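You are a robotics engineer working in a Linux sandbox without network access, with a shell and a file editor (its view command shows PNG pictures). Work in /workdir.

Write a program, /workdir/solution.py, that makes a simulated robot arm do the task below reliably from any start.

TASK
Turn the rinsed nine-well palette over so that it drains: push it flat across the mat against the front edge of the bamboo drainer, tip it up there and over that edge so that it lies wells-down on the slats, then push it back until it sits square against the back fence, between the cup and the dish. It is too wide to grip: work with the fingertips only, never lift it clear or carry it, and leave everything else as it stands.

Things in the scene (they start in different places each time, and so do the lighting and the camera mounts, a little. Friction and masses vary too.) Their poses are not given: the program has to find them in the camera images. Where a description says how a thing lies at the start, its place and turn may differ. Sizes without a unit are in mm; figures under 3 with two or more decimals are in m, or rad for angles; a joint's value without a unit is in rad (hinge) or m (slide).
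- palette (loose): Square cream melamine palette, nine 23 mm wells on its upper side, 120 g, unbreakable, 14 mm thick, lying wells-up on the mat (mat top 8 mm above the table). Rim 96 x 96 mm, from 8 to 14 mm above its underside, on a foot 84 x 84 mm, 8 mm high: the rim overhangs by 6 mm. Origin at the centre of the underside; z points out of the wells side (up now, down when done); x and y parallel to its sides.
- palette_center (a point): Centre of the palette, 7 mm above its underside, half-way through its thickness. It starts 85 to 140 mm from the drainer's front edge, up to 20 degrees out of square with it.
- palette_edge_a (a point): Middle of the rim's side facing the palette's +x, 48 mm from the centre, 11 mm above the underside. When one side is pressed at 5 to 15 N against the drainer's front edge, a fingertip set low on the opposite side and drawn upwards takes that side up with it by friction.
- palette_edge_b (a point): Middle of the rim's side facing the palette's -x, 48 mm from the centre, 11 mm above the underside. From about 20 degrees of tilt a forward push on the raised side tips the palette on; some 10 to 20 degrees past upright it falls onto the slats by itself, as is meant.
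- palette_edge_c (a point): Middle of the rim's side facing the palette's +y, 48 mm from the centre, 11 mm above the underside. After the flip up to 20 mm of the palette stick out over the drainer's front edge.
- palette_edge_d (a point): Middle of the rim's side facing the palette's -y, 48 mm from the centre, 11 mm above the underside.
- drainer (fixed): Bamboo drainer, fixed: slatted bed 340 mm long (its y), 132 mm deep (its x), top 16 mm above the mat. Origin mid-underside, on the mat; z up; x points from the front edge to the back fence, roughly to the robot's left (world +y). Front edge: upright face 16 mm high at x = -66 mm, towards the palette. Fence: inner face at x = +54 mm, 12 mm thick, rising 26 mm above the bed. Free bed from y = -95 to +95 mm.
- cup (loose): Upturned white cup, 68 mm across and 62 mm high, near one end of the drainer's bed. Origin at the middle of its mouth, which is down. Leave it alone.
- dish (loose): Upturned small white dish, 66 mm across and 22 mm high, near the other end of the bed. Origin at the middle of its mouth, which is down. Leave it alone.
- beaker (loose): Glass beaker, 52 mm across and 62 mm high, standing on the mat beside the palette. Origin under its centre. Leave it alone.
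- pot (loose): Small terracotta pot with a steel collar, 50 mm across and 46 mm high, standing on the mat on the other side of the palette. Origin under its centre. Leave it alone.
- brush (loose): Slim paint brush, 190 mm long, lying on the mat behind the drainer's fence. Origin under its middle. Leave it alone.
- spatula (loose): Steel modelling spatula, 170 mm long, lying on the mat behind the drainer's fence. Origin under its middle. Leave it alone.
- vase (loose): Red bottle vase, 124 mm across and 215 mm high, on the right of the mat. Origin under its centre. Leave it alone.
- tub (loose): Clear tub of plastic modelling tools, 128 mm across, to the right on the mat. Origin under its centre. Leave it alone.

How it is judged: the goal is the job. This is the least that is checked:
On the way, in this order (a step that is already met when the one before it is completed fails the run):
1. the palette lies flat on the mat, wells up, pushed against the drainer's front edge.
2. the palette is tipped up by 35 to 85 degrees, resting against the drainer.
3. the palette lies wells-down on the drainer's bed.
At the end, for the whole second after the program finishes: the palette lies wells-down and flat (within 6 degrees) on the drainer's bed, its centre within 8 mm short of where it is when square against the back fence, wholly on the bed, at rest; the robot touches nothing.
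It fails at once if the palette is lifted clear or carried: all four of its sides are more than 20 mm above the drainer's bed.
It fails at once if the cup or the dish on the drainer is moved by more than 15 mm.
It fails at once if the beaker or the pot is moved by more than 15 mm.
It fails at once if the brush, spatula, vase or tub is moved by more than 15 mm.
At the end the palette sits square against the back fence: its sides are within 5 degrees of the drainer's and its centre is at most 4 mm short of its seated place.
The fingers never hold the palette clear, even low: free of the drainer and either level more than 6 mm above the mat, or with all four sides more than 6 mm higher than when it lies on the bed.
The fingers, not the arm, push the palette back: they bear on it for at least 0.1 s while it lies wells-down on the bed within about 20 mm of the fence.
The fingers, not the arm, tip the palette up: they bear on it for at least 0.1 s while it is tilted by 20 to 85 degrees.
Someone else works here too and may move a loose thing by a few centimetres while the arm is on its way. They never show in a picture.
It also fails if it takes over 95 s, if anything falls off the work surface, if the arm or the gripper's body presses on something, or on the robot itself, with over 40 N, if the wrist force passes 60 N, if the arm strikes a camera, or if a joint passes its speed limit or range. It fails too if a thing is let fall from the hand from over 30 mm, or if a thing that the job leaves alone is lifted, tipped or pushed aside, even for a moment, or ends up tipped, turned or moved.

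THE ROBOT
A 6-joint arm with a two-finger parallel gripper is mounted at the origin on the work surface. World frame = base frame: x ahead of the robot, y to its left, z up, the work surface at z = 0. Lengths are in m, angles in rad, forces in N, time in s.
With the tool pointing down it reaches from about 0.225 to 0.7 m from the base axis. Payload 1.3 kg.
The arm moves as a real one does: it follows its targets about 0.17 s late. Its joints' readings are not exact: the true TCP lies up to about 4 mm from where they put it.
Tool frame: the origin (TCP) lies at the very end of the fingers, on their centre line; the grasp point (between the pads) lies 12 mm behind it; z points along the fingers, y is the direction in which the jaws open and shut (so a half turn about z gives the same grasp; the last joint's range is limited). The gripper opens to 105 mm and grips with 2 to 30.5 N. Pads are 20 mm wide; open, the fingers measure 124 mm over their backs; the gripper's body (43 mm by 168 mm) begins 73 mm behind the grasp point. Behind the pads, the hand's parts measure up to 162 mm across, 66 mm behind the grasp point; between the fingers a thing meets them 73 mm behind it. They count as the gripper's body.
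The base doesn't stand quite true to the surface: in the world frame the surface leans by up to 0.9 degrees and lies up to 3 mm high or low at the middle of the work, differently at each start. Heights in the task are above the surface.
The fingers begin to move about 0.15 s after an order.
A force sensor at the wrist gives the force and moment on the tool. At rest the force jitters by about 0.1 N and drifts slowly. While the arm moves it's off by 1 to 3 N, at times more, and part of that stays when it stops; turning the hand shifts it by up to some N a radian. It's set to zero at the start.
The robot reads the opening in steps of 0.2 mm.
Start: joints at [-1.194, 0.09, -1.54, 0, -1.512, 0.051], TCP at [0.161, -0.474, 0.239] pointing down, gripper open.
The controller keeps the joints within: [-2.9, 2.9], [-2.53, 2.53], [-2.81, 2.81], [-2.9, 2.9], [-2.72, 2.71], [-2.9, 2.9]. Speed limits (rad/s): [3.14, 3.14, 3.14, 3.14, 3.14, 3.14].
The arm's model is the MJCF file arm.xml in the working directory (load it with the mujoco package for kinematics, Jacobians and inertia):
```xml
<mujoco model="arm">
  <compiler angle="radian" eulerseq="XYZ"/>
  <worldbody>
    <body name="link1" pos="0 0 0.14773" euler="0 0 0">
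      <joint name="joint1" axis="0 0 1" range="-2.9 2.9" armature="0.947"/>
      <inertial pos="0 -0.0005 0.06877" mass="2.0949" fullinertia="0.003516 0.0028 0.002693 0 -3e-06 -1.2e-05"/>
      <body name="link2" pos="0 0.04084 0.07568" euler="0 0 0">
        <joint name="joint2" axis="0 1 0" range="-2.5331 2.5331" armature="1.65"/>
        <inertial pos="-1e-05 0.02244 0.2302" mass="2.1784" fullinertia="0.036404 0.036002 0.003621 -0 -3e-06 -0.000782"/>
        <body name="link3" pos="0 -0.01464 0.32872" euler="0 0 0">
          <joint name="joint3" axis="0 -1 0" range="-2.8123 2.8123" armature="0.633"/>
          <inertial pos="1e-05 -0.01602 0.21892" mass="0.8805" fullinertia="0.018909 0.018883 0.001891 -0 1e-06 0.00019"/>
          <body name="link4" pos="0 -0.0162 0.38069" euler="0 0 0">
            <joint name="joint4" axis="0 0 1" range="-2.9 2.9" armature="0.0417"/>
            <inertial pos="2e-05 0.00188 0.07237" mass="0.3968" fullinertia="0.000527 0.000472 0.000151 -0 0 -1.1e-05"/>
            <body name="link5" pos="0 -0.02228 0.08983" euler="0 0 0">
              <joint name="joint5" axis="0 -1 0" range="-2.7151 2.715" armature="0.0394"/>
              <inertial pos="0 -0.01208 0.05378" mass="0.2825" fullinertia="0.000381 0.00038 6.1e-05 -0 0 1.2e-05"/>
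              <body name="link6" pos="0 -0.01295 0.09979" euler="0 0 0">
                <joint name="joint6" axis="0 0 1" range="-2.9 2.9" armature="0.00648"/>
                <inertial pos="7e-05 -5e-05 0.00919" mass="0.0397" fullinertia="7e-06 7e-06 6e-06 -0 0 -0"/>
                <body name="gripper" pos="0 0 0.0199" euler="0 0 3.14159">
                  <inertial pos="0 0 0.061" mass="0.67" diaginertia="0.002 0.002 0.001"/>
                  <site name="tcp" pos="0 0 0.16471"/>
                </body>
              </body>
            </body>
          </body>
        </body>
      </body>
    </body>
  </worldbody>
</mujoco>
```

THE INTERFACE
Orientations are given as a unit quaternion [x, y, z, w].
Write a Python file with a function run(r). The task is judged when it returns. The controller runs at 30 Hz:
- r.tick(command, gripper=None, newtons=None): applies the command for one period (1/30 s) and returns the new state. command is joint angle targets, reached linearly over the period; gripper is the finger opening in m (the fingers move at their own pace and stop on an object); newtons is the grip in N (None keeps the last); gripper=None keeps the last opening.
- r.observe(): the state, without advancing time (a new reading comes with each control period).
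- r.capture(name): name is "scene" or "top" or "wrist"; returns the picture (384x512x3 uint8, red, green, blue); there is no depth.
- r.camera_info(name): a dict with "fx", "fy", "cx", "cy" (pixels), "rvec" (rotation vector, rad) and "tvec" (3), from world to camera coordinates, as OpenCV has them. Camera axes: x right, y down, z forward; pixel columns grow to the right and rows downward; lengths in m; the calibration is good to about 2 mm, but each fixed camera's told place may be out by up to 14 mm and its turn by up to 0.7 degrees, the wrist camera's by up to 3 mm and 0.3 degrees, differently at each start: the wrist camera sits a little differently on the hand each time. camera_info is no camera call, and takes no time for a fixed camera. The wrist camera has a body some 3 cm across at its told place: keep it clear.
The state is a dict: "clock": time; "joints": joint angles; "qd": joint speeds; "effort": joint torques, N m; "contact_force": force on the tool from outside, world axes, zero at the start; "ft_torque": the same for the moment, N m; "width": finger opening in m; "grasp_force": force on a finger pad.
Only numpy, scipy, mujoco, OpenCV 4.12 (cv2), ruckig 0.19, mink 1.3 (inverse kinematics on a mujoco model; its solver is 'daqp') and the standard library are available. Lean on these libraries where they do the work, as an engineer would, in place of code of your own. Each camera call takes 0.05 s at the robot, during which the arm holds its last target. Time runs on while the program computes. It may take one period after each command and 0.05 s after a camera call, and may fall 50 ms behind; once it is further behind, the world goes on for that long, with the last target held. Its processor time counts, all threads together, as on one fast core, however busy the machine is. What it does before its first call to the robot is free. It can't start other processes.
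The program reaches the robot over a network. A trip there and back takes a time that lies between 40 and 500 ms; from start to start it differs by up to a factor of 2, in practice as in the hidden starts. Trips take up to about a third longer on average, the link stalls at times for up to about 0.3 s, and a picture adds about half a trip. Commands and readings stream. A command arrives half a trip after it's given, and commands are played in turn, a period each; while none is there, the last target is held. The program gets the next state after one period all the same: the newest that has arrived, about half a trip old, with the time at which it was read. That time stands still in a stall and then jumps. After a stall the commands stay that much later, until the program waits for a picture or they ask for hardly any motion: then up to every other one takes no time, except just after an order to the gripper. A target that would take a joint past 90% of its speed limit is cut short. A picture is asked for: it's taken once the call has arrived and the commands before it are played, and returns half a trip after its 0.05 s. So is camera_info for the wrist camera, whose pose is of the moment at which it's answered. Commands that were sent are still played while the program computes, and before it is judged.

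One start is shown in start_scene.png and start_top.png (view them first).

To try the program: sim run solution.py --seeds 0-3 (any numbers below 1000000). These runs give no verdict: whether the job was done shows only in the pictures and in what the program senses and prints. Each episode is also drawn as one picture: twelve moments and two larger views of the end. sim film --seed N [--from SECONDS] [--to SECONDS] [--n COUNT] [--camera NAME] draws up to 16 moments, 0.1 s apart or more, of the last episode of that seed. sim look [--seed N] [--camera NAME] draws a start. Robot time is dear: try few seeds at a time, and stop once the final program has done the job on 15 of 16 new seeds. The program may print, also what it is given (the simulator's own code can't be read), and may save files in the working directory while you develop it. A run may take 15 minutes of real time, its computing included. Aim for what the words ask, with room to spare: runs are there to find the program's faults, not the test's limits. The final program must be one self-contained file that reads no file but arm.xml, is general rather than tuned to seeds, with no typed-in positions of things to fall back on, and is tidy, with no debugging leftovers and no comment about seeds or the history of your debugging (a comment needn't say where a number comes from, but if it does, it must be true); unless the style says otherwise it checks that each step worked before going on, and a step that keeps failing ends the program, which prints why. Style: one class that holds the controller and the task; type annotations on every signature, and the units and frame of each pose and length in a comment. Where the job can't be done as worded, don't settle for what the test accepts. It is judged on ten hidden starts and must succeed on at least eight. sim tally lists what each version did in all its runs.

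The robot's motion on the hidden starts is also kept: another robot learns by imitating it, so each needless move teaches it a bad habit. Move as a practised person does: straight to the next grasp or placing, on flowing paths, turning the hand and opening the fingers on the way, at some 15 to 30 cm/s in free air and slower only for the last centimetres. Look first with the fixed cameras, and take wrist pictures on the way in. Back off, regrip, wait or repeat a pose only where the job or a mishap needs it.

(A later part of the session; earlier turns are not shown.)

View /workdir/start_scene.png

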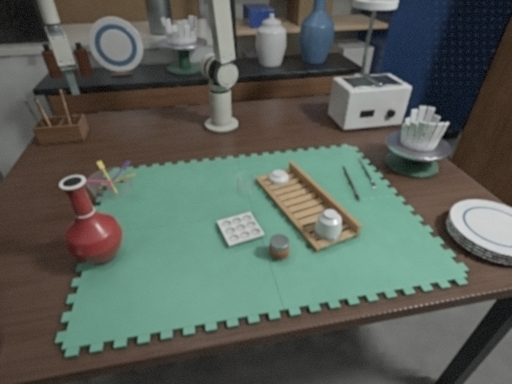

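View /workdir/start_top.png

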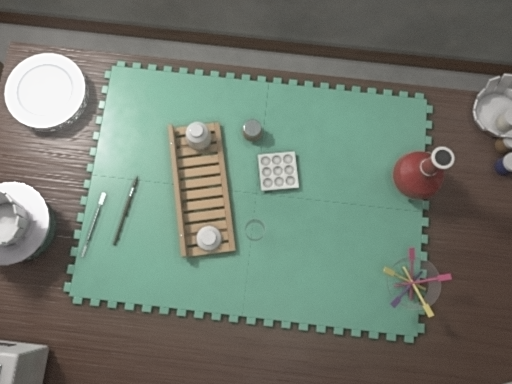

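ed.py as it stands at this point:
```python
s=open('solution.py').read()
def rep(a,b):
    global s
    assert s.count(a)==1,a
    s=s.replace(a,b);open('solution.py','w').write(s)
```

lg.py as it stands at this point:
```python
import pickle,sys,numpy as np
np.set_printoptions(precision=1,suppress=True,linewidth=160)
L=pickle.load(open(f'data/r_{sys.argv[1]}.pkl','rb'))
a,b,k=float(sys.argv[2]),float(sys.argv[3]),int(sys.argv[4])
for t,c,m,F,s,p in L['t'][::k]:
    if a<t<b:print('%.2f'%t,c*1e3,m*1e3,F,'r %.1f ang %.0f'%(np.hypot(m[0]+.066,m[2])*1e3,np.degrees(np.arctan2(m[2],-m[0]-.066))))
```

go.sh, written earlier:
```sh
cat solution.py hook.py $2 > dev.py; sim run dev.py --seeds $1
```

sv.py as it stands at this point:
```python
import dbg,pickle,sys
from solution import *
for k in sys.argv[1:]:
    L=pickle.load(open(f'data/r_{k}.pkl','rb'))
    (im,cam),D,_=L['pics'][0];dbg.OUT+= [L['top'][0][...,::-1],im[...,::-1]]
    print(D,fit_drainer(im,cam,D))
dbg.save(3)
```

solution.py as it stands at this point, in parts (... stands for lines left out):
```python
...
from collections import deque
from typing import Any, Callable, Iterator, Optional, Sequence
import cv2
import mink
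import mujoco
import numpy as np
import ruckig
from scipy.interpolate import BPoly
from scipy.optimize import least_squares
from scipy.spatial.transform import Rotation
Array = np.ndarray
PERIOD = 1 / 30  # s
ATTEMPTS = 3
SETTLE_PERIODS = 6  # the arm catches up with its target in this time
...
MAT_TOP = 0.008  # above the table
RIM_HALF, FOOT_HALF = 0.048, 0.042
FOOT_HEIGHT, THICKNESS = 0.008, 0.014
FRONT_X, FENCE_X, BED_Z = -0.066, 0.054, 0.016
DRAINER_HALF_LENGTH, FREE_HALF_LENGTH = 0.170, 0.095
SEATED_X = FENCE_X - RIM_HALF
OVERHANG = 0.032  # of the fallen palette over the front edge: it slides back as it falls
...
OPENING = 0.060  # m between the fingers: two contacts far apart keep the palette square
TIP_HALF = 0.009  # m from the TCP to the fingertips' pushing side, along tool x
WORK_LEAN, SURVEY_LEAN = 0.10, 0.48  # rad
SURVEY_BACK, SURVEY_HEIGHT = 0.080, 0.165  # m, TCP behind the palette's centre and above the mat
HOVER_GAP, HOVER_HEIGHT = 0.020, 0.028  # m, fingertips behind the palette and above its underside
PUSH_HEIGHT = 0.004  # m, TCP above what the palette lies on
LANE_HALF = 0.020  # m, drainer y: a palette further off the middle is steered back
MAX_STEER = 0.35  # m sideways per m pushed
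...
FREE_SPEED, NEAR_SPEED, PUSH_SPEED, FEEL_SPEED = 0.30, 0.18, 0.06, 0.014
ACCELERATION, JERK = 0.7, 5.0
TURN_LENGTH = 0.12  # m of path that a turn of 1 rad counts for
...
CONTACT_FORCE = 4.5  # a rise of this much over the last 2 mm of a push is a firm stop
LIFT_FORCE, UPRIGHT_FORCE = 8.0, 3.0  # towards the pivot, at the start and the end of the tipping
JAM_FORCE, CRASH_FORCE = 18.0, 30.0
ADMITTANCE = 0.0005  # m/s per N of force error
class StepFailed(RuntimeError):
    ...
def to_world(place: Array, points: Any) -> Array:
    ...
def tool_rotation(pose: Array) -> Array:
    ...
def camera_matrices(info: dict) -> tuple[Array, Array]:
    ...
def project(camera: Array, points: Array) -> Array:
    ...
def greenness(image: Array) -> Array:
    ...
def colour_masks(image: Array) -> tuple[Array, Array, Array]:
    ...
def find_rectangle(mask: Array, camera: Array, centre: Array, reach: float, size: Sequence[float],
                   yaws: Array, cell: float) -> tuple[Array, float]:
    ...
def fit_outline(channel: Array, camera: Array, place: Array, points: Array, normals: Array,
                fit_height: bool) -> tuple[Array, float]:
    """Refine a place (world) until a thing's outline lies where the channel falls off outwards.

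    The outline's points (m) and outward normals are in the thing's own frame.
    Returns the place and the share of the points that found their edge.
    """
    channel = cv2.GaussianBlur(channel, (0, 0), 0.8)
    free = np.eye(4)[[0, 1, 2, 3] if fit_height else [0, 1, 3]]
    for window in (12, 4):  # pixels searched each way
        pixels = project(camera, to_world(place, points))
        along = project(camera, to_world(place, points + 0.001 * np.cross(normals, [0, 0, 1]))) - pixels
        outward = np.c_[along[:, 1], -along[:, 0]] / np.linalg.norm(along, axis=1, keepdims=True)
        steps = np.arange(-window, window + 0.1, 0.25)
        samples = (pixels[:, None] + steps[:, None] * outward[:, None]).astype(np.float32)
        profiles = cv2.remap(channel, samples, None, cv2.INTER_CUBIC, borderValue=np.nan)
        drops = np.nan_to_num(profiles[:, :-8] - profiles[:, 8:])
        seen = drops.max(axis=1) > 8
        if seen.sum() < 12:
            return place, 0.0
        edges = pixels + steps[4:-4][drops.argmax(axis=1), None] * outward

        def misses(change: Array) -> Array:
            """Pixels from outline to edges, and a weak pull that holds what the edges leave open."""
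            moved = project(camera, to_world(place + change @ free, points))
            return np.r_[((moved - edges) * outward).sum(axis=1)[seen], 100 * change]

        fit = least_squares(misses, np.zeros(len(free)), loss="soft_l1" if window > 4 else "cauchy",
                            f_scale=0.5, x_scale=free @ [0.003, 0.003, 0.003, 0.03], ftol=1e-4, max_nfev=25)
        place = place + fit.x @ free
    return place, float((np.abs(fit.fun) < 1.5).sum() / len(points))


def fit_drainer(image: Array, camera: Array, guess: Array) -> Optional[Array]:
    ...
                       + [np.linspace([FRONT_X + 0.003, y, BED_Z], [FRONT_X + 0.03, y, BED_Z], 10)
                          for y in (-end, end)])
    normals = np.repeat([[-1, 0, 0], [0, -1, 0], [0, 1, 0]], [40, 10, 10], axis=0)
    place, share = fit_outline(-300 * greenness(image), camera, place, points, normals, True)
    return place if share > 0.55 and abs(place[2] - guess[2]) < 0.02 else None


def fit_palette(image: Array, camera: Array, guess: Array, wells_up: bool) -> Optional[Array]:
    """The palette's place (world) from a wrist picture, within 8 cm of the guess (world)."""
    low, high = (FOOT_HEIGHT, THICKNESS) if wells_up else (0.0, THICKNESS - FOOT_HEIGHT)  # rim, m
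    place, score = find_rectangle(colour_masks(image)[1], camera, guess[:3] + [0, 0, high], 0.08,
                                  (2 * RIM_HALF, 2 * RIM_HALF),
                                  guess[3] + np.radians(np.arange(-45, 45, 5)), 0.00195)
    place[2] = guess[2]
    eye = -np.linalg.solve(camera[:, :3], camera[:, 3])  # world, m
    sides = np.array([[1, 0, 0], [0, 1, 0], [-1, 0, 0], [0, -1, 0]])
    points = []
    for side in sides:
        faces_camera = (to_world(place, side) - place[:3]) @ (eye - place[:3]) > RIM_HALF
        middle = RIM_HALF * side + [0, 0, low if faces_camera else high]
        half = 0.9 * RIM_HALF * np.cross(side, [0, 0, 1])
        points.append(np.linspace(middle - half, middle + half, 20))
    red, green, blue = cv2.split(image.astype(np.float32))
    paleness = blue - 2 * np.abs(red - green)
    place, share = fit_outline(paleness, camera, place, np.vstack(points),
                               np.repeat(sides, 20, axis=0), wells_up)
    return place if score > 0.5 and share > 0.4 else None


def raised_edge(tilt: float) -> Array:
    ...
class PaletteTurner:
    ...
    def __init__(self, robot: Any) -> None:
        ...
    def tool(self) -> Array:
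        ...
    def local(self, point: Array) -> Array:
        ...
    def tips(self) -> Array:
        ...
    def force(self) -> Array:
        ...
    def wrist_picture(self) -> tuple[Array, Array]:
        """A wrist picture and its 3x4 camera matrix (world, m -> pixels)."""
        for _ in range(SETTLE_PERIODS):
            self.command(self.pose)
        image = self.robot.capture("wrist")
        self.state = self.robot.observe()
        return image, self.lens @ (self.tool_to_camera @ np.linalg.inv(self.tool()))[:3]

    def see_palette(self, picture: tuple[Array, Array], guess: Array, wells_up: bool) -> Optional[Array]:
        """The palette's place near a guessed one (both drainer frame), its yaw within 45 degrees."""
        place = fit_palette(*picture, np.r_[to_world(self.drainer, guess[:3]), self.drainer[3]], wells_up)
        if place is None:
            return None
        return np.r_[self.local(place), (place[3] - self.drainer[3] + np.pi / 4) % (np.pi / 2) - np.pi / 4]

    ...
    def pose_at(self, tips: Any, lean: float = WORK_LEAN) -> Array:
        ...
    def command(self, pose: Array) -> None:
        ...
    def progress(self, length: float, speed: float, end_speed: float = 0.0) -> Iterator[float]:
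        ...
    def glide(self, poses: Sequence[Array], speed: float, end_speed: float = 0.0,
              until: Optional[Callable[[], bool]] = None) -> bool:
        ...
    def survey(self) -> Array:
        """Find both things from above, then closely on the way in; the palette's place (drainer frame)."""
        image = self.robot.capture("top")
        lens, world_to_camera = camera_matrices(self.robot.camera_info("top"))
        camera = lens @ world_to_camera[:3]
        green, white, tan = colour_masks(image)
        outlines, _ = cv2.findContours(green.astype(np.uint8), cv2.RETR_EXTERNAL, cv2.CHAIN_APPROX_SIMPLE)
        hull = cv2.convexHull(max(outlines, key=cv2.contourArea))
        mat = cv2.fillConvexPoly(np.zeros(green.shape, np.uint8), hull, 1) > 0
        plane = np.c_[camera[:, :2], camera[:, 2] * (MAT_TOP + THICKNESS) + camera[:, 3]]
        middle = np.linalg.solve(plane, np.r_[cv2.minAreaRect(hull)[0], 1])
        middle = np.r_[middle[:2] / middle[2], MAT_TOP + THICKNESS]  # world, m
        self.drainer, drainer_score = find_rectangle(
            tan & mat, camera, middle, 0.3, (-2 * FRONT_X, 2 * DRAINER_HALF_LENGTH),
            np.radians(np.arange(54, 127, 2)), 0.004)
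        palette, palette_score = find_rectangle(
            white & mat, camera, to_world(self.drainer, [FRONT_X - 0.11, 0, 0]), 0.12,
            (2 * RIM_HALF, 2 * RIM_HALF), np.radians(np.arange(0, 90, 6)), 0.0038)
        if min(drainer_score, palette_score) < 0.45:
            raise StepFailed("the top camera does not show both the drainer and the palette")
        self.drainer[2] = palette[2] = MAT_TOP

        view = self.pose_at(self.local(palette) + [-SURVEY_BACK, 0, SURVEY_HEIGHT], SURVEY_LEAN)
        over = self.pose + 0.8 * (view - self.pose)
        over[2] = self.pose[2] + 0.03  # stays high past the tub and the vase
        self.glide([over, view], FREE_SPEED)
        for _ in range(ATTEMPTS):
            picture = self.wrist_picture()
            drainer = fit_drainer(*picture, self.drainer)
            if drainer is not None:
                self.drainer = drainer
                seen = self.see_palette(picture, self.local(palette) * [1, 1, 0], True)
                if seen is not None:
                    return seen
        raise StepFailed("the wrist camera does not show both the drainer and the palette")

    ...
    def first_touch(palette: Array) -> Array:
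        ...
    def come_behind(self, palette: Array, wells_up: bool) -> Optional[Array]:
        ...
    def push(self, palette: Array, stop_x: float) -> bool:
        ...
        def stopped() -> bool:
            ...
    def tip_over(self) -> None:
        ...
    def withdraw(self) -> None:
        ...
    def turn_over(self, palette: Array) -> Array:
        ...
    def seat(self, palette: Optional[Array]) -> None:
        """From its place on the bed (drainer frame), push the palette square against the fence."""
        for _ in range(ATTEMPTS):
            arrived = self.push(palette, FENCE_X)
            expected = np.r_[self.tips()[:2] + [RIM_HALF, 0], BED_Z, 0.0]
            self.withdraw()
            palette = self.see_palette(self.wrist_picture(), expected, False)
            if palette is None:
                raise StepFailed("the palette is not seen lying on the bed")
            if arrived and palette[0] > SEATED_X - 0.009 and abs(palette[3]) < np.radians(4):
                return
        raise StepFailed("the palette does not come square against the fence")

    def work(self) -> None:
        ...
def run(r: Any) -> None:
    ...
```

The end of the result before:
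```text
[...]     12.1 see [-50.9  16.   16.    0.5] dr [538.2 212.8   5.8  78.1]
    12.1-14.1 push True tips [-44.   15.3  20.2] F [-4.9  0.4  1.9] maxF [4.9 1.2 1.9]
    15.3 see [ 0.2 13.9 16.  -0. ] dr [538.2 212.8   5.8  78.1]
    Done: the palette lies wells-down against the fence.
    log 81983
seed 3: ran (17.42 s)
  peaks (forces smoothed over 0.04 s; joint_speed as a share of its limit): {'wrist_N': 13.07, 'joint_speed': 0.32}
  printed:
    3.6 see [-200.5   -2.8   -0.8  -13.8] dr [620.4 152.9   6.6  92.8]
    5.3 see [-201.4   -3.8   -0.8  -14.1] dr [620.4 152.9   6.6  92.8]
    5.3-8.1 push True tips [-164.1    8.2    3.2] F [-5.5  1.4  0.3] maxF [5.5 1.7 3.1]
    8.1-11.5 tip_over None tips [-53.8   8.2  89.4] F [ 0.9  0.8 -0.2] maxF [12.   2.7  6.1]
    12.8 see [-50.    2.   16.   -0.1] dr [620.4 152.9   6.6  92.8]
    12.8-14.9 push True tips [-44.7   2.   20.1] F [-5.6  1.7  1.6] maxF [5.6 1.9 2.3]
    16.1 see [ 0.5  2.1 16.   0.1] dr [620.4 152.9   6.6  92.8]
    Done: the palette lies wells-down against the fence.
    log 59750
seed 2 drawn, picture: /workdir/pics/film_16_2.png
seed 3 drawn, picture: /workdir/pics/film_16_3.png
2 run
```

```bash
cd /workdir; cat > alt.py <<'E'
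import pickle,numpy as np
np.set_printoptions(precision=1,suppress=True,linewidth=160)
src=open('solution.py').read()
for v in ["blue - 2 * np.abs(red - green)","np.minimum(blue - 2 * np.abs(red - green),90)","200*(image.min(axis=2)/(image.max(axis=2)+15.0)).astype(np.float32)"]:
    G={};exec(src.replace("blue - 2 * np.abs(red - green)",v).replace("return place if score > 0.5 and share > 0.4 else None","return place,score,share"),G);print(v)
    for k in (81395,66757,81983,59750):
        L=pickle.load(open(f'data/r_{k}.pkl','rb'))
        for e in L['ev']:
            if e[0]=='see_palette' and e[3][2]>.01:
                (im,cam),_,_=L['pics'][e[5]];D=e[4]
                p,a,b=G['fit_palette'](im,cam,np.r_[G['to_world'](D,e[3][:3]),D[3]],False)
                print(G['to_world'](np.r_[0,0,0,-D[3]],p[:3]-D[:3])[:2]*1e3,'%.1f %.2f %.2f'%((p[3]-D[3])*57.3,a,b),end=' | ')
        print()
E
python alt.py
```

View /workdir/pics/film_16_3.png

```text
blue - 2 * np.abs(red - green)
[-50.8   8.2] 0.5 0.97 1.04 | [-50.4   8.8] 0.4 0.82 0.84 | [-0.2  6.1] 0.2 0.92 0.72 | 
[-49.   -6.4] 0.4 0.99 1.04 | [-48.9  -6.4] 0.4 0.87 1.04 | [ 0.1 -6. ] -1.3 0.94 0.57 | 
[-50.9  16. ] 0.5 0.88 1.04 | [ 0.2 13.9] -0.0 0.94 0.74 | 
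[-50.   2.] -0.1 0.90 1.04 | [0.5 2.1] 0.1 0.91 0.79 | 
np.minimum(blue - 2 * np.abs(red - green),90)
[-50.5   8.2] 0.3 0.97 1.01 | [-50.    7.9] 0.4 0.82 0.53 | [2.2 5.2] 0.6 0.92 0.59 | 
[-48.9  -6.5] 0.5 0.99 0.88 | [-48.8  -6.6] 0.3 0.87 0.78 | [ 3.3 -6.6] -1.0 0.94 0.78 | 
[-50.5  16.6] 0.5 0.88 0.69 | [ 0.2 13.3] 0.1 0.94 0.54 | 
[-49.8   2. ] 0.0 0.90 1.01 | [0.6 1.4] 0.2 0.91 0.56 | 
200*(image.min(axis=2)/(image.max(axis=2)+15.0)).astype(np.float32)
[-50.8   8.2] 0.5 0.97 1.04 | [-50.3   7.9] 0.4 0.82 0.60 | [2.4 6.3] 0.6 0.92 0.69 | 
[-49.   -6.4] 0.4 0.99 1.04 | [-48.9  -6.3] 0.3 0.87 1.04 | [ 0.3 -6.3] -1.1 0.94 0.78 | 
[-50.8  16. ] 0.5 0.88 1.04 | [ 0.2 13.8] -0.0 0.94 0.69 | 
[-50.   2.] -0.1 0.90 1.04 | [0.6 2. ] 0.1 0.91 0.70 |
```

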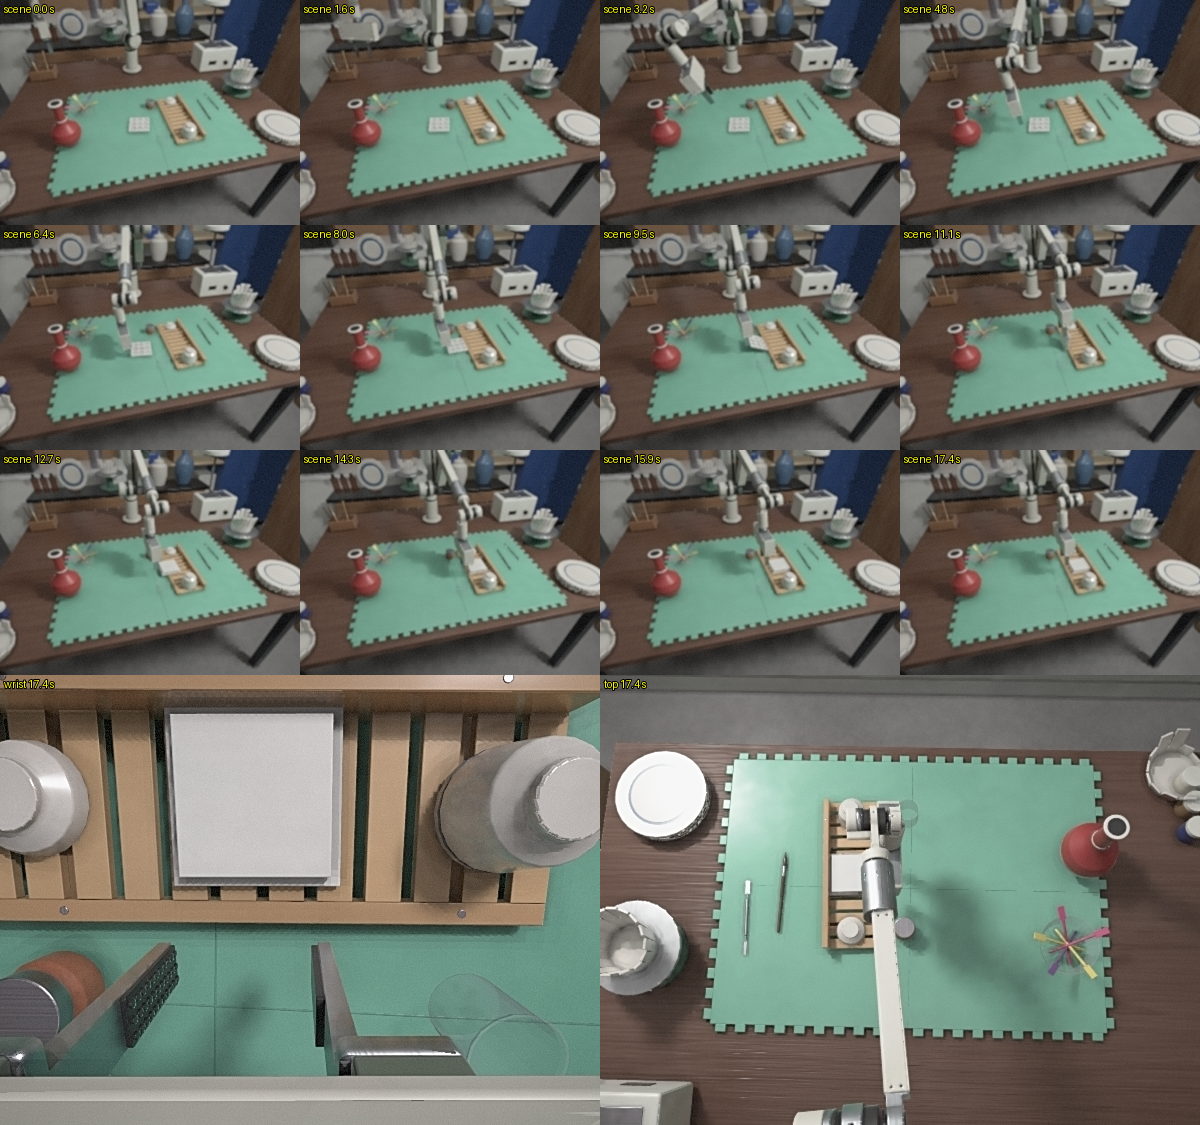

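```bash
cd /workdir; python - <<'E'
from ed import rep
rep("(np.abs(fit.fun) < 1.5)","(np.abs(fit.fun[:-len(free)]) < 1.5)")
rep("""[-1, 0, 0], [0, -1, 0]])
    points = []
""","""[-1, 0, 0], [0, -1, 0]])
    if not wells_up:
        sides = sides[1:]  # the fence shades the far side
    points = []
""")
rep('''def fit_palette(''','''def fit_front_edge(image: Array, camera: Array, place: Array) -> Array:
    """The drainer's place (world), trued up by its front edge in a wrist picture from over the bed."""
    points = np.linspace([FRONT_X, -FREE_HALF_LENGTH, BED_Z], [FRONT_X, FREE_HALF_LENGTH, BED_Z], 40)
    trued, share = fit_outline(-300 * greenness(image), camera, place, points,
                               np.tile([-1, 0, 0], (40, 1)), False)
    return trued if share > 0.55 else place


def fit_palette(''')
rep("""            palette = self.see_palette(self.wrist_picture(), expected, False)
""","""            picture = self.wrist_picture()
            self.drainer = fit_front_edge(*picture, self.drainer)
            palette = self.see_palette(picture, expected, False)
""")
rep("SEATED_X - 0.009 and abs(palette[3]) < np.radians(4)","SEATED_X - 0.003 and abs(palette[3]) < np.radians(3)")
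E
cat > fin.py <<'E'
import pickle,sys
from solution import *
np.set_printoptions(precision=1,suppress=True)
for k in (81395,66757,81983,59750):
    L=pickle.load(open(f'data/r_{k}.pkl','rb'));e=L['ev'][-1];(im,cam),_,_=L['pics'][e[5]]
    D=fit_front_edge(im,cam,e[4]);p=fit_palette(im,cam,np.r_[to_world(D,e[3][:3]),D[3]],False)
    print(to_world(np.r_[0,0,0,-D[3]],p[:3]-D[:3])*1e3,(p[3]-D[3])*57.3,(D-e[4])*1e3)
E
python fin.py && sh go.sh 4-11
```

```text
[11.9  6.2 16. ] -0.41360460451088765 [-0.8 -4.   0.  13.2]
[10.2 -6.  16. ] -3.5070853537308277 [ 0.4 -2.1  0.  16.7]
[11.8 14.1 16. ] -0.15625155990352652 [-0.7 -4.2  0.   2.3]
[11.6  2.3 16. ] 0.5521512514656103 [  0.1  -3.2   0.  -10.1]
seed 4: ran (15.89 s)
  peaks (forces smoothed over 0.04 s; joint_speed as a share of its limit): {'wrist_N': 29.18, 'joint_speed': 0.31}
  printed:
    3.2 see [-172.1   -8.1   -0.4  -12.7] dr [524.7 188.1   8.8  77.9]
    4.8 see [-174.4   -9.1   -1.7  -12.9] dr [524.7 188.1   8.8  77.9]
    4.8-7.1 push True tips [-165.9    1.1    3.5] F [-5.9  2.4  3.3] maxF [ 7.   2.4 10.1]
    7.1-10.4 tip_over None tips [-48.2   2.7  87.7] F [  8.5   1.  -10.3] maxF [18.2  6.8 10.9]
    11.7 see [-51.5   1.8  16.    0.4] dr [524.7 188.1   8.8  77.9]
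    11.7-13.4 push True tips [-47.    1.2  19.9] F [-5.7 -0.3  1.8] maxF [5.7 1.9 1.9]
    14.6 see [ 6.4  0.6 16.   2.1] dr [524.  184.5   8.8  78.3]
    Done: the palette lies wells-down against the fence.
    log 72415
seed 5: ran (16.48 s)
  peaks (forces smoothed over 0.04 s; joint_speed as a share of its limit): {'wrist_N': 16.62, 'joint_speed': 0.32}
  printed:
    3.4 see [-203.    -9.2   -2.2  -17.5] dr [634.2 157.6   7.3  83.1]
    5.1 see [-204.8  -10.1   -4.   -17.6] dr [634.2 157.6   7.3  83.1]
    5.1-7.7 push True tips [-167.9    5.1   -0.2] F [-4.6 -1.  -2.4] maxF [4.7 2.1 3.3]
    7.7-11.0 tip_over None tips [-52.1   4.6  86.4] F [ 3.5 -0.4 -1.4] maxF [12.2  3.6  7.6]
    12.3 see [-45.9   1.6  16.    0.9] dr [634.2 157.6   7.3  83.1]
    12.3-14.0 push True tips [-48.9   0.3  20.2] F [-4.8 -0.7  0.4] maxF [4.8 1.3 1.7]
    15.1 see [11.2 -1.7 16.  -0.7] dr [633.9 153.6   7.3  83.9]
    Done: the palette lies wells-down against the fence.
    log 62151
seed 6: ran (16.42 s)
  peaks (forces smoothed over 0.04 s; joint_speed as a share of its limit): {'wrist_N': 19.05, 'joint_speed': 0.3}
  printed:
    3.6 see [-152.4    4.    -0.9   -6.3] dr [522.9 217.   12.4  86.3]
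    5.2 see [-154.1    3.5   -0.7   -6.7] dr [522.9 217.   12.4  86.3]
    5.2-6.8 push True tips [-165.5   10.4    2.2] F [-5.1  1.   1.7] maxF [4.2 1.1 1.7]
    6.8-10.1 tip_over None tips [-52.    9.3  89.4] F [ 0.1 -0.7  1.9] maxF [16.6  5.4 10.6]
    11.5 see [-51.1   8.8  16.    0.3] dr [522.9 217.   12.4  86.3]
    11.5-13.7 push True tips [-42.6   7.7  20.2] F [-4.6 -1.7  1.1] maxF [4.6 2.  1.6]
    15.1 see [ 5.8  4.2 16.  -0.5] dr [522.7 212.7  12.4  86.6]
    Done: the palette lies wells-down against the fence.
    log 82510
seed 7: ran (16.92 s)
  peaks (forces smoothed over 0.04 s; joint_speed as a share of its limit): {'wrist_N': 20.37, 'joint_speed': 0.29}
  printed:
    3.6 see [-189.9   17.6   -2.    13.2] dr [602.9 247.   10.4  82.4]
    5.3 see [-191.7   17.3   -1.7   12.8] dr [602.9 247.   10.4  82.4]
    5.3-7.6 push True tips [-165.6    6.3    2.4] F [-4.8  1.6  2.9] maxF [4.8 1.7 2.9]
    7.6-11.0 tip_over None tips [-51.   6.  89.] F [ 2.1 -2.   1.7] maxF [17.3  4.   7.6]
    12.5 see [-52.8   7.1  16.    0.4] dr [602.9 247.   10.4  82.4]
    12.5-14.4 push True tips [-46.5   6.6  20.1] F [-4.5  0.5  1.4] maxF [4.5 1.8 1.6]
    15.6 see [ 5.9  5.2 16.   0.2] dr [602.5 242.4  10.4  82.2]
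    Done: the palette lies wells-down against the fence.
    log 71271
seed 8: ran (16.4 s)
  peaks (forces smoothed over 0.04 s; joint_speed as a share of its limit): {'wrist_N': 13.22, 'joint_speed': 0.29}
  printed:
    3.7 see [-156.8   -6.7   -1.2   -4.9] dr [556.  240.6   7.5  98.1]
    5.4 see [-158.7   -6.8   -0.8   -5.2] dr [556.  240.6   7.5  98.1]
    5.4-7.2 push True tips [-163.3   -2.5    3.1] F [-5.1  0.2 -0.7] maxF [5.1 1.4 1.8]
    7.2-10.6 tip_over None tips [-47.9  -2.4  89.7] F [ 0.7  0.2 -0.3] maxF [11.2  3.4  7.2]
    11.9 see [-49.7  -6.2  16.    0.5] dr [556.  240.6   7.5  98.1]
    11.9-13.9 push True tips [-43.8  -7.   20. ] F [-4.5  0.1  0.7] maxF [4.5 1.5 1.7]
    15.1 see [ 5.9 -7.9 16.  -0.2] dr [556.3 238.3   7.5  98.2]
    Done: the palette lies wells-down against the fence.
    log 76483
seed 9: ran (16.76 s)
  peaks (forces smoothed over 0.04 s; joint_speed as a share of its limit): {'wrist_N': 17.75, 'joint_speed': 0.33}
  printed:
    3.5 see [-166.2   17.7   -0.    17.3] dr [559.5 149.8   7.3  97.5]
    5.1 see [-168.    17.     0.3   17.2] dr [559.5 149.8   7.3  97.5]
    5.1-7.1 push True tips [-165.     2.3    4.6] F [-4.5 -0.6 -0.7] maxF [4.5 2.1 2.8]
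    7.1-10.5 tip_over None tips [-49.1   2.8  88.4] F [ 0.6 -0.1 -0.2] maxF [11.1  3.7  4.3]
    11.8 see [-45.7   6.5  16.    1.2] dr [559.5 149.8   7.3  97.5]
    11.8-14.2 push True tips [-40.    3.9  21. ] F [-4.9  0.1  0.5] maxF [4.9 1.7 4.2]
    15.4 see [11.   4.7 16.  -0.9] dr [559.9 146.4   7.3  98.2]
    Done: the palette lies wells-down against the fence.
    log 91096
seed 10: ran (17.44 s)
  peaks (forces smoothed over 0.04 s; joint_speed as a share of its limit): {'wrist_N': 14.64, 'joint_speed': 0.29}
  printed:
    3.6 see [-175.9  -20.    -1.8   13.8] dr [625.8 192.8   7.4  80.2]
    5.4 see [-178.4  -20.8   -0.7   13.5] dr [625.8 192.8   7.4  80.2]
    5.4-8.0 push True tips [-162.6  -19.     2.6] F [-5.2  1.5  1.4] maxF [5.2 1.6 3.9]
    8.0-11.3 tip_over None tips [-52.3 -20.4  90.2] F [ 1.3 -0.3  1.8] maxF [13.1  3.4  5.6]
    12.7 see [-50.1 -21.4  16.    0.5] dr [625.8 192.8   7.4  80.2]
    12.7-14.9 push True tips [-43.6 -20.   20. ] F [-4.5  1.7  2.1] maxF [4.5 2.1 2.1]
    16.1 see [  6.1 -20.9  16.   -0.1] dr [625.4 189.8   7.4  80.3]
    Done: the palette lies wells-down against the fence.
    log 59412
seed 11: ran (16.84 s)
  peaks (forces smoothed over 0.04 s; joint_speed as a share of its limit): {'wrist_N': 22.1, 'joint_speed': 0.44}
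  printed:
    2.9 see [-197.4   22.    -0.5  -15. ] dr [573.5  25.    3.   76.8]
    4.7 see [-199.6   21.7   -1.2  -15.2] dr [573.5  25.    3.   76.8]
    4.7-7.6 push True tips [-163.    18.8    3.1] F [-4.9  1.   1.1] maxF [4.9 1.6 6.8]
    7.6-10.9 tip_over None tips [-46.7  21.8  88.1] F [ 6.5 -0.9 -7.3] maxF [13.7  7.1 11.3]
    12.3 see [-50.5  22.5  16.    0.2] dr [573.5  25.    3.   76.8]
    12.3-14.4 push True tips [-44.2  20.1  19.9] F [-5.3  1.8  2. ] maxF [5.3 2.2 2. ]
    15.5 see [ 5.9 20.9 16.   0.3] dr [572.7  20.8   3.   76.5]
    Done: the palette lies wells-down against the fence.
    log 63647
seed 4 drawn, picture: /workdir/pics/film_24_4.png
seed 5 drawn, picture: /workdir/pics/film_24_5.png
seed 6 drawn, picture: /workdir/pics/film_24_6.png
seed 7 drawn, picture: /workdir/pics/film_24_7.png
seed 8 drawn, picture: /workdir/pics/film_24_8.png
seed 9 drawn, picture: /workdir/pics/film_24_9.png
seed 10 drawn, picture: /workdir/pics/film_24_10.png
seed 11 drawn, picture: /workdir/pics/film_24_11.png
8 run
```

```bash
cd /workdir; python lg.py 72415 5.2 10.6 4; python lg.py 63647 5.2 8.5 4; python lg.py 62151 5.5 11.2 5; cat > fv.py <<'E'
import pickle,cv2,numpy as np
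o=[];p=[]
for k in (72415,62151,91096,63647):
    L=pickle.load(open(f'data/r_{k}.pkl','rb'))
    o.append(cv2.resize(L['pics'][0][0][0][215:360,40:340],None,fx=3.4134,fy=3.4134,interpolation=cv2.INTER_CUBIC));p.append(L['pics'][-1][0][0]);print(L['pics'][0][2]['width'])
cv2.imwrite('a.png',np.vstack([np.hstack(o[:2]),np.hstack(o[2:]),np.hstack(p)])[...,::-1])
E
python fv.py
```

View /workdir/a.png

```text
5.21 [-243.5    1.8    7.8] [-247.6    1.7   24.5] [ 3.1 -5.9 -0.2] r 183.2 ang 8
5.33 [-234.9    1.6    2.5] [-246.5    1.7   16.3] [ 2.3 -5.6  0.2] r 181.3 ang 5
5.47 [-226.8    1.6    2.3] [-241.1    2.2    6.6] [-0.7 -1.2 -0.9] r 175.2 ang 2
5.61 [-218.8    1.6    2.3] [-234.7    1.8    3.8] [-7.   0.4  9.1] r 168.7 ang 1
5.74 [-210.8    1.6    2.3] [-228.2    1.2    3.8] [-2.7 -1.5  1.2] r 162.3 ang 1
5.88 [-202.8    1.6    2.3] [-220.4    0.9    3.8] [ 0.  -0.2 -1.3] r 154.5 ang 1
6.00 [-194.7    1.6    2.3] [-212.9    0.9    3.8] [-0.  -0.6 -0.2] r 146.9 ang 1
6.14 [-186.7    1.6    2.3] [-204.4    0.9    3.7] [ 0.9  0.2 -0.7] r 138.4 ang 2
6.27 [-178.7    1.6    2.3] [-196.8    0.9    3.7] [-1.3  0.7 -0.1] r 130.9 ang 2
6.41 [-170.6    1.6    2.3] [-188.4    1.     3.7] [ 0.5 -1.5 -0.4] r 122.4 ang 2
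6.53 [-165.5    1.6    2.3] [-180.9    1.     3.6] [ 1.3 -1.   0.5] r 114.9 ang 2
6.67 [-163.6    1.6    2.3] [-173.4    1.1    3.6] [-0.7 -0.4  0.6] r 107.5 ang 2
6.80 [-161.7    1.6    2.3] [-169.1    1.1    3.6] [ 0.5  0.5 -0.1] r 103.1 ang 2
6.94 [-159.9    1.6    2.3] [-166.5    1.1    3.5] [-0.3 -0.7  1.1] r 100.6 ang 2
7.08 [-158.     1.6    2.3] [-165.9    1.1    3.5] [-5.9  2.4  3.3] r 100.0 ang 2
7.20 [-158.1    1.6    4. ] [-165.9    1.1    3.5] [-9.6  3.4  5. ] r 99.9 ang 2
7.33 [-158.3    1.6   10.3] [-165.8    1.1    3.5] [-10.8   2.4   3.7] r 99.9 ang 2
7.47 [-157.9    1.6   17. ] [-165.8    1.3    3.6] [-8.  -3.8 -7.5] r 99.9 ang 2
7.61 [-157.     1.6   23.6] [-165.9    2.     6. ] [ -7.7  -6.3 -10. ] r 100.1 ang 3
7.73 [-156.7    1.6   30.4] [-165.8    2.1   11.8] [-9.1 -6.  -9.6] r 100.5 ang 7
7.87 [-155.2    1.6   37. ] [-165.2    2.    18.6] [-7.7 -6.  -8. ] r 100.9 ang 11
7.99 [-152.2    1.6   43. ] [-164.2    1.9   25.2] [-6.5 -3.9 -8.1] r 101.3 ang 14
8.14 [-148.8    1.6   48.8] [-162.3    1.7   32.9] [-9.9 -3.6 -5.6] r 101.8 ang 19
8.28 [-145.     1.6   54.3] [-160.3    1.5   39.3] [-10.8  -2.5  -3.8] r 102.1 ang 23
8.41 [-140.7    1.6   59.5] [-157.8    1.3   45.5] [-14.1   0.2  -1.5] r 102.4 ang 26
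8.53 [-135.9    1.6   64.4] [-155.     1.1   51.2] [-16.7   1.7   1.1] r 102.7 ang 30
8.67 [-130.8    1.6   69.2] [-151.     0.8   57.1] [-8.   0.2 -2.3] r 102.4 ang 34
8.80 [-124.7    1.6   73.6] [-141.5    1.6   61.6] [-5.2  0.4  0.9] r 97.5 ang 39
8.93 [-118.3    1.6   77.5] [-136.1    1.5   66.5] [-4.1  1.8  2.8] r 96.7 ang 43
9.07 [-111.5    1.6   81. ] [-129.4    1.2   72. ] [-4.9  3.1  5.5] r 95.9 ang 49
9.21 [-104.5    1.6   84. ] [-122.     0.9   77.2] [-4.2  4.2  8.5] r 95.4 ang 54
9.34 [-97.2   1.6  86.5] [-114.1    0.7   81.7] [-1.3  4.3  7.8] r 94.8 ang 60
9.47 [-89.6   1.6  88.1] [-106.     0.6   85.5] [3.1 2.5 3.4] r 94.4 ang 65
9.61 [-81.8   1.6  88.7] [-96.8   0.6  88.6] [4.3 1.2 0.8] r 93.8 ang 71
9.74 [-73.9   1.6  88.8] [-88.5   0.4  90.4] [5.4 1.6 2. ] r 93.1 ang 76
9.88 [-65.8   1.6  88.8] [-80.2   0.3  91.4] [4.5 2.3 2.6] r 92.5 ang 81
10.01 [-57.7   1.6  88.8] [-71.9   0.3  91.9] [6.3 2.  2.3] r 92.1 ang 86
10.14 [-49.6   1.6  88.8] [-63.5   0.7  91.5] [ 8.5  0.  -1.3] r 91.5 ang 92
10.28 [-42.    1.6  88.8] [-55.4   1.4  90.1] [ 8.8 -1.1 -5.7] r 90.7 ang 97
10.41 [-39.9   1.6  88.8] [-48.2   2.7  87.7] [  8.5   1.  -10.3] r 89.5 ang 101
10.54 [-41.9   1.6  88.3] [-43.    3.5  86. ] [  8.    0.9 -10. ] r 89.0 ang 105
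5.33 [-251.4   33.1    2.8] [-266.6   34.9    6.3] [-0.4  0.3 -0.5] r 200.7 ang 2
5.47 [-243.5   31.9    2.8] [-259.4   34.1    3.5] [-3.   1.1  3.8] r 193.4 ang 1
5.60 [-235.6   30.7    2.8] [-253.7   32.     3.4] [-3.6  1.3  3.9] r 187.8 ang 1
5.72 [-227.7   29.5    2.8] [-247.6   30.2    3.4] [-1.3 -0.7 -0.1] r 181.6 ang 1
5.87 [-219.8   28.3    2.8] [-239.3   28.8    3.3] [ 1.  -0.6  1. ] r 173.4 ang 1
6.00 [-211.9   27.1    2.8] [-231.5   27.6    3.3] [-0.5  0.1 -1. ] r 165.5 ang 1
6.12 [-204.    25.9    2.8] [-224.2   26.4    3.3] [ 0.2 -0.5  1.1] r 158.2 ang 1
6.26 [-196.1   24.7    2.8] [-216.4   25.4    3.3] [ 0.  -0.3 -0.4] r 150.4 ang 1
6.39 [-188.2   23.5    2.8] [-208.6   24.2    3.2] [0.  0.4 0.1] r 142.6 ang 1
6.53 [-180.4   22.3    2.8] [-200.2   22.9    3.2] [ 0.6 -0.3  0.9] r 134.2 ang 1
6.67 [-172.5   21.1    2.8] [-192.2   21.8    3.2] [ 0.7  0.2 -0.5] r 126.3 ang 1
6.79 [-166.2   20.2    2.8] [-184.7   20.9    3.2] [-1.2  0.1 -0.7] r 118.7 ang 2
6.93 [-164.1   20.     2.8] [-176.3   20.     3.2] [-0.5 -1.4  0.4] r 110.3 ang 2
7.06 [-162.2   20.     2.8] [-170.8   19.5    3.1] [-0.   1.6 -0.2] r 104.8 ang 2
7.19 [-160.3   20.     2.8] [-167.7   19.2    3.1] [-0.4  0.4  0.1] r 101.8 ang 2
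7.33 [-158.5   20.     2.8] [-165.7   19.     3.1] [-0.5 -0.3 -0.6] r 99.7 ang 2
7.46 [-156.6   20.     2.8] [-163.8   18.8    3.1] [-0.9  0.4  0.2] r 97.8 ang 2
7.59 [-154.8   20.     2.8] [-163.    18.8    3.1] [-4.9  1.   1.1] r 97.1 ang 2
7.72 [-154.7   20.     4.4] [-162.9   18.8    3.1] [-8.2  2.   1.6] r 97.0 ang 2
7.87 [-154.9   20.    10.7] [-162.9   18.8    3.1] [-10.3   2.2   2.2] r 96.9 ang 2
7.99 [-154.5   20.    17.4] [-162.7   19.2    3.3] [-9.8 -1.2 -6.4] r 96.8 ang 2
8.13 [-154.1   20.    24. ] [-162.7   19.6    7. ] [-10.3  -6.5  -7.6] r 97.0 ang 4
8.26 [-153.8   20.    30.9] [-162.5   19.7   12.9] [-10.4  -5.8  -6.4] r 97.4 ang 8
8.39 [-152.3   20.    37.5] [-161.9   19.8   19.7] [-9.3 -4.6 -4.9] r 97.9 ang 12
5.56 [-269.8    4.4    0.6] [-280.4    4.5   19.2] [-5.7 -2.1 -0.6] r 215.3 ang 5
5.72 [-259.7    4.4    0. ] [-276.     4.9    6.6] [ 1.5 -0.4  0.9] r 210.1 ang 2
5.89 [-249.8    4.4    0. ] [-266.2    4.8    0.7] [ 0.   0.8 -0.1] r 200.2 ang 0
6.06 [-239.9    4.4    0. ] [-256.6    4.5   -0.8] [-0.  -0.5 -0.7] r 190.6 ang -0
6.22 [-229.9    4.4    0. ] [-247.7    4.2   -1.3] [-1.7  0.2  2.2] r 181.7 ang -0
6.39 [-220.     4.4    0. ] [-237.2    4.5   -1.1] [ 0.1 -0.7 -0.1] r 171.2 ang -0
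6.56 [-210.1    4.4    0. ] [-226.4    4.9   -1. ] [ 0.1  0.2 -0.4] r 160.4 ang -0
6.72 [-200.2    4.4    0. ] [-216.2    5.    -0.8] [-1.4  2.1  0.1] r 150.2 ang -0
6.88 [-190.3    4.4    0. ] [-206.9    4.9   -0.7] [ 1.8 -1.2 -1.1] r 140.9 ang -0
7.06 [-180.4    4.4    0. ] [-196.5    4.8   -0.5] [0.3 0.5 1.4] r 130.5 ang -0
7.22 [-170.5    4.4    0. ] [-187.3    4.8   -0.4] [ 0.5 -0.6  0.6] r 121.3 ang -0
7.39 [-165.     4.4    0. ] [-177.2    5.    -0.3] [-1.4 -1.   0.4] r 111.2 ang -0
7.56 [-162.7    4.4    0. ] [-168.9    5.4   -0.2] [0.5 0.4 0.8] r 102.9 ang -0
7.72 [-161.2    4.4    0.3] [-167.8    5.1   -0.1] [-6.3 -1.1 -2.7] r 101.8 ang -0
7.88 [-161.3    4.4    6.4] [-167.8    5.    -0.1] [-9.1 -1.3 -2.7] r 101.8 ang -0
8.06 [-160.9    4.4   14.9] [-167.8    5.2    0.2] [-9.1 -2.2 -4. ] r 101.8 ang 0
8.22 [-159.5    4.4   23.1] [-167.8    5.1    6.7] [-9.  -2.2 -4. ] r 102.0 ang 4
8.39 [-158.2    4.4   31.5] [-167.2    4.9   15.2] [-10.   -1.2  -3. ] r 102.3 ang 9
8.55 [-155.2    4.4   39.4] [-165.9    4.7   23.5] [-8.4 -1.  -1.3] r 102.7 ang 13
8.72 [-151.1    4.4   46.7] [-163.7    4.6   32.7] [-9.5 -1.3 -0.1] r 103.0 ang 18
8.89 [-146.3    4.4   53.7] [-160.8    4.5   40.9] [-10.3   1.    2.3] r 103.3 ang 23
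9.06 [-140.7    4.4   60.1] [-157.2    4.3   48.8] [-12.    2.6   4.1] r 103.5 ang 28
9.22 [-134.1    4.4   65.7] [-147.9    4.3   55.2] [-4.   0.6  1.1] r 98.8 ang 34
9.38 [-126.6    4.4   71.1] [-141.5    4.1   61.7] [-3.   0.7  1.8] r 97.5 ang 39
9.55 [-118.4    4.4   75.9] [-134.4    3.9   67.8] [-3.7  0.7  3. ] r 96.3 ang 45
9.72 [-109.9    4.4   80. ] [-126.2    3.7   74.1] [-3.   0.6  5.1] r 95.5 ang 51
9.89 [-100.9    4.4   83.1] [-117.5    3.5   79.4] [-2.  3.  7.] r 94.6 ang 57
10.06 [-91.5   4.4  85.4] [-108.     3.4   83.7] [-1.9  2.5  7.3] r 93.6 ang 63
10.22 [-81.8   4.4  86.5] [-97.8   3.5  87. ] [0.9 1.2 2.6] r 92.7 ang 70
10.39 [-71.8   4.4  86.6] [-87.4   3.8  89.1] [ 2.1 -0.2 -0.4] r 91.7 ang 76
10.54 [-61.7   4.4  86.6] [-78.8   3.7  89.9] [1.3 1.4 3.9] r 90.8 ang 82
10.72 [-51.5   4.4  86.6] [-67.3   3.7  89.8] [ 3.2 -0.2  2. ] r 89.8 ang 89
10.88 [-42.7   4.4  86.6] [-57.6   4.1  88.1] [ 2.8 -0.1 -0.2] r 88.5 ang 95
11.06 [-42.1   4.4  86.5] [-48.3   5.3  85.1] [ 3.4 -1.  -2.6] r 86.9 ang 102
0.059994
0.059994
0.059994
0.059994
```

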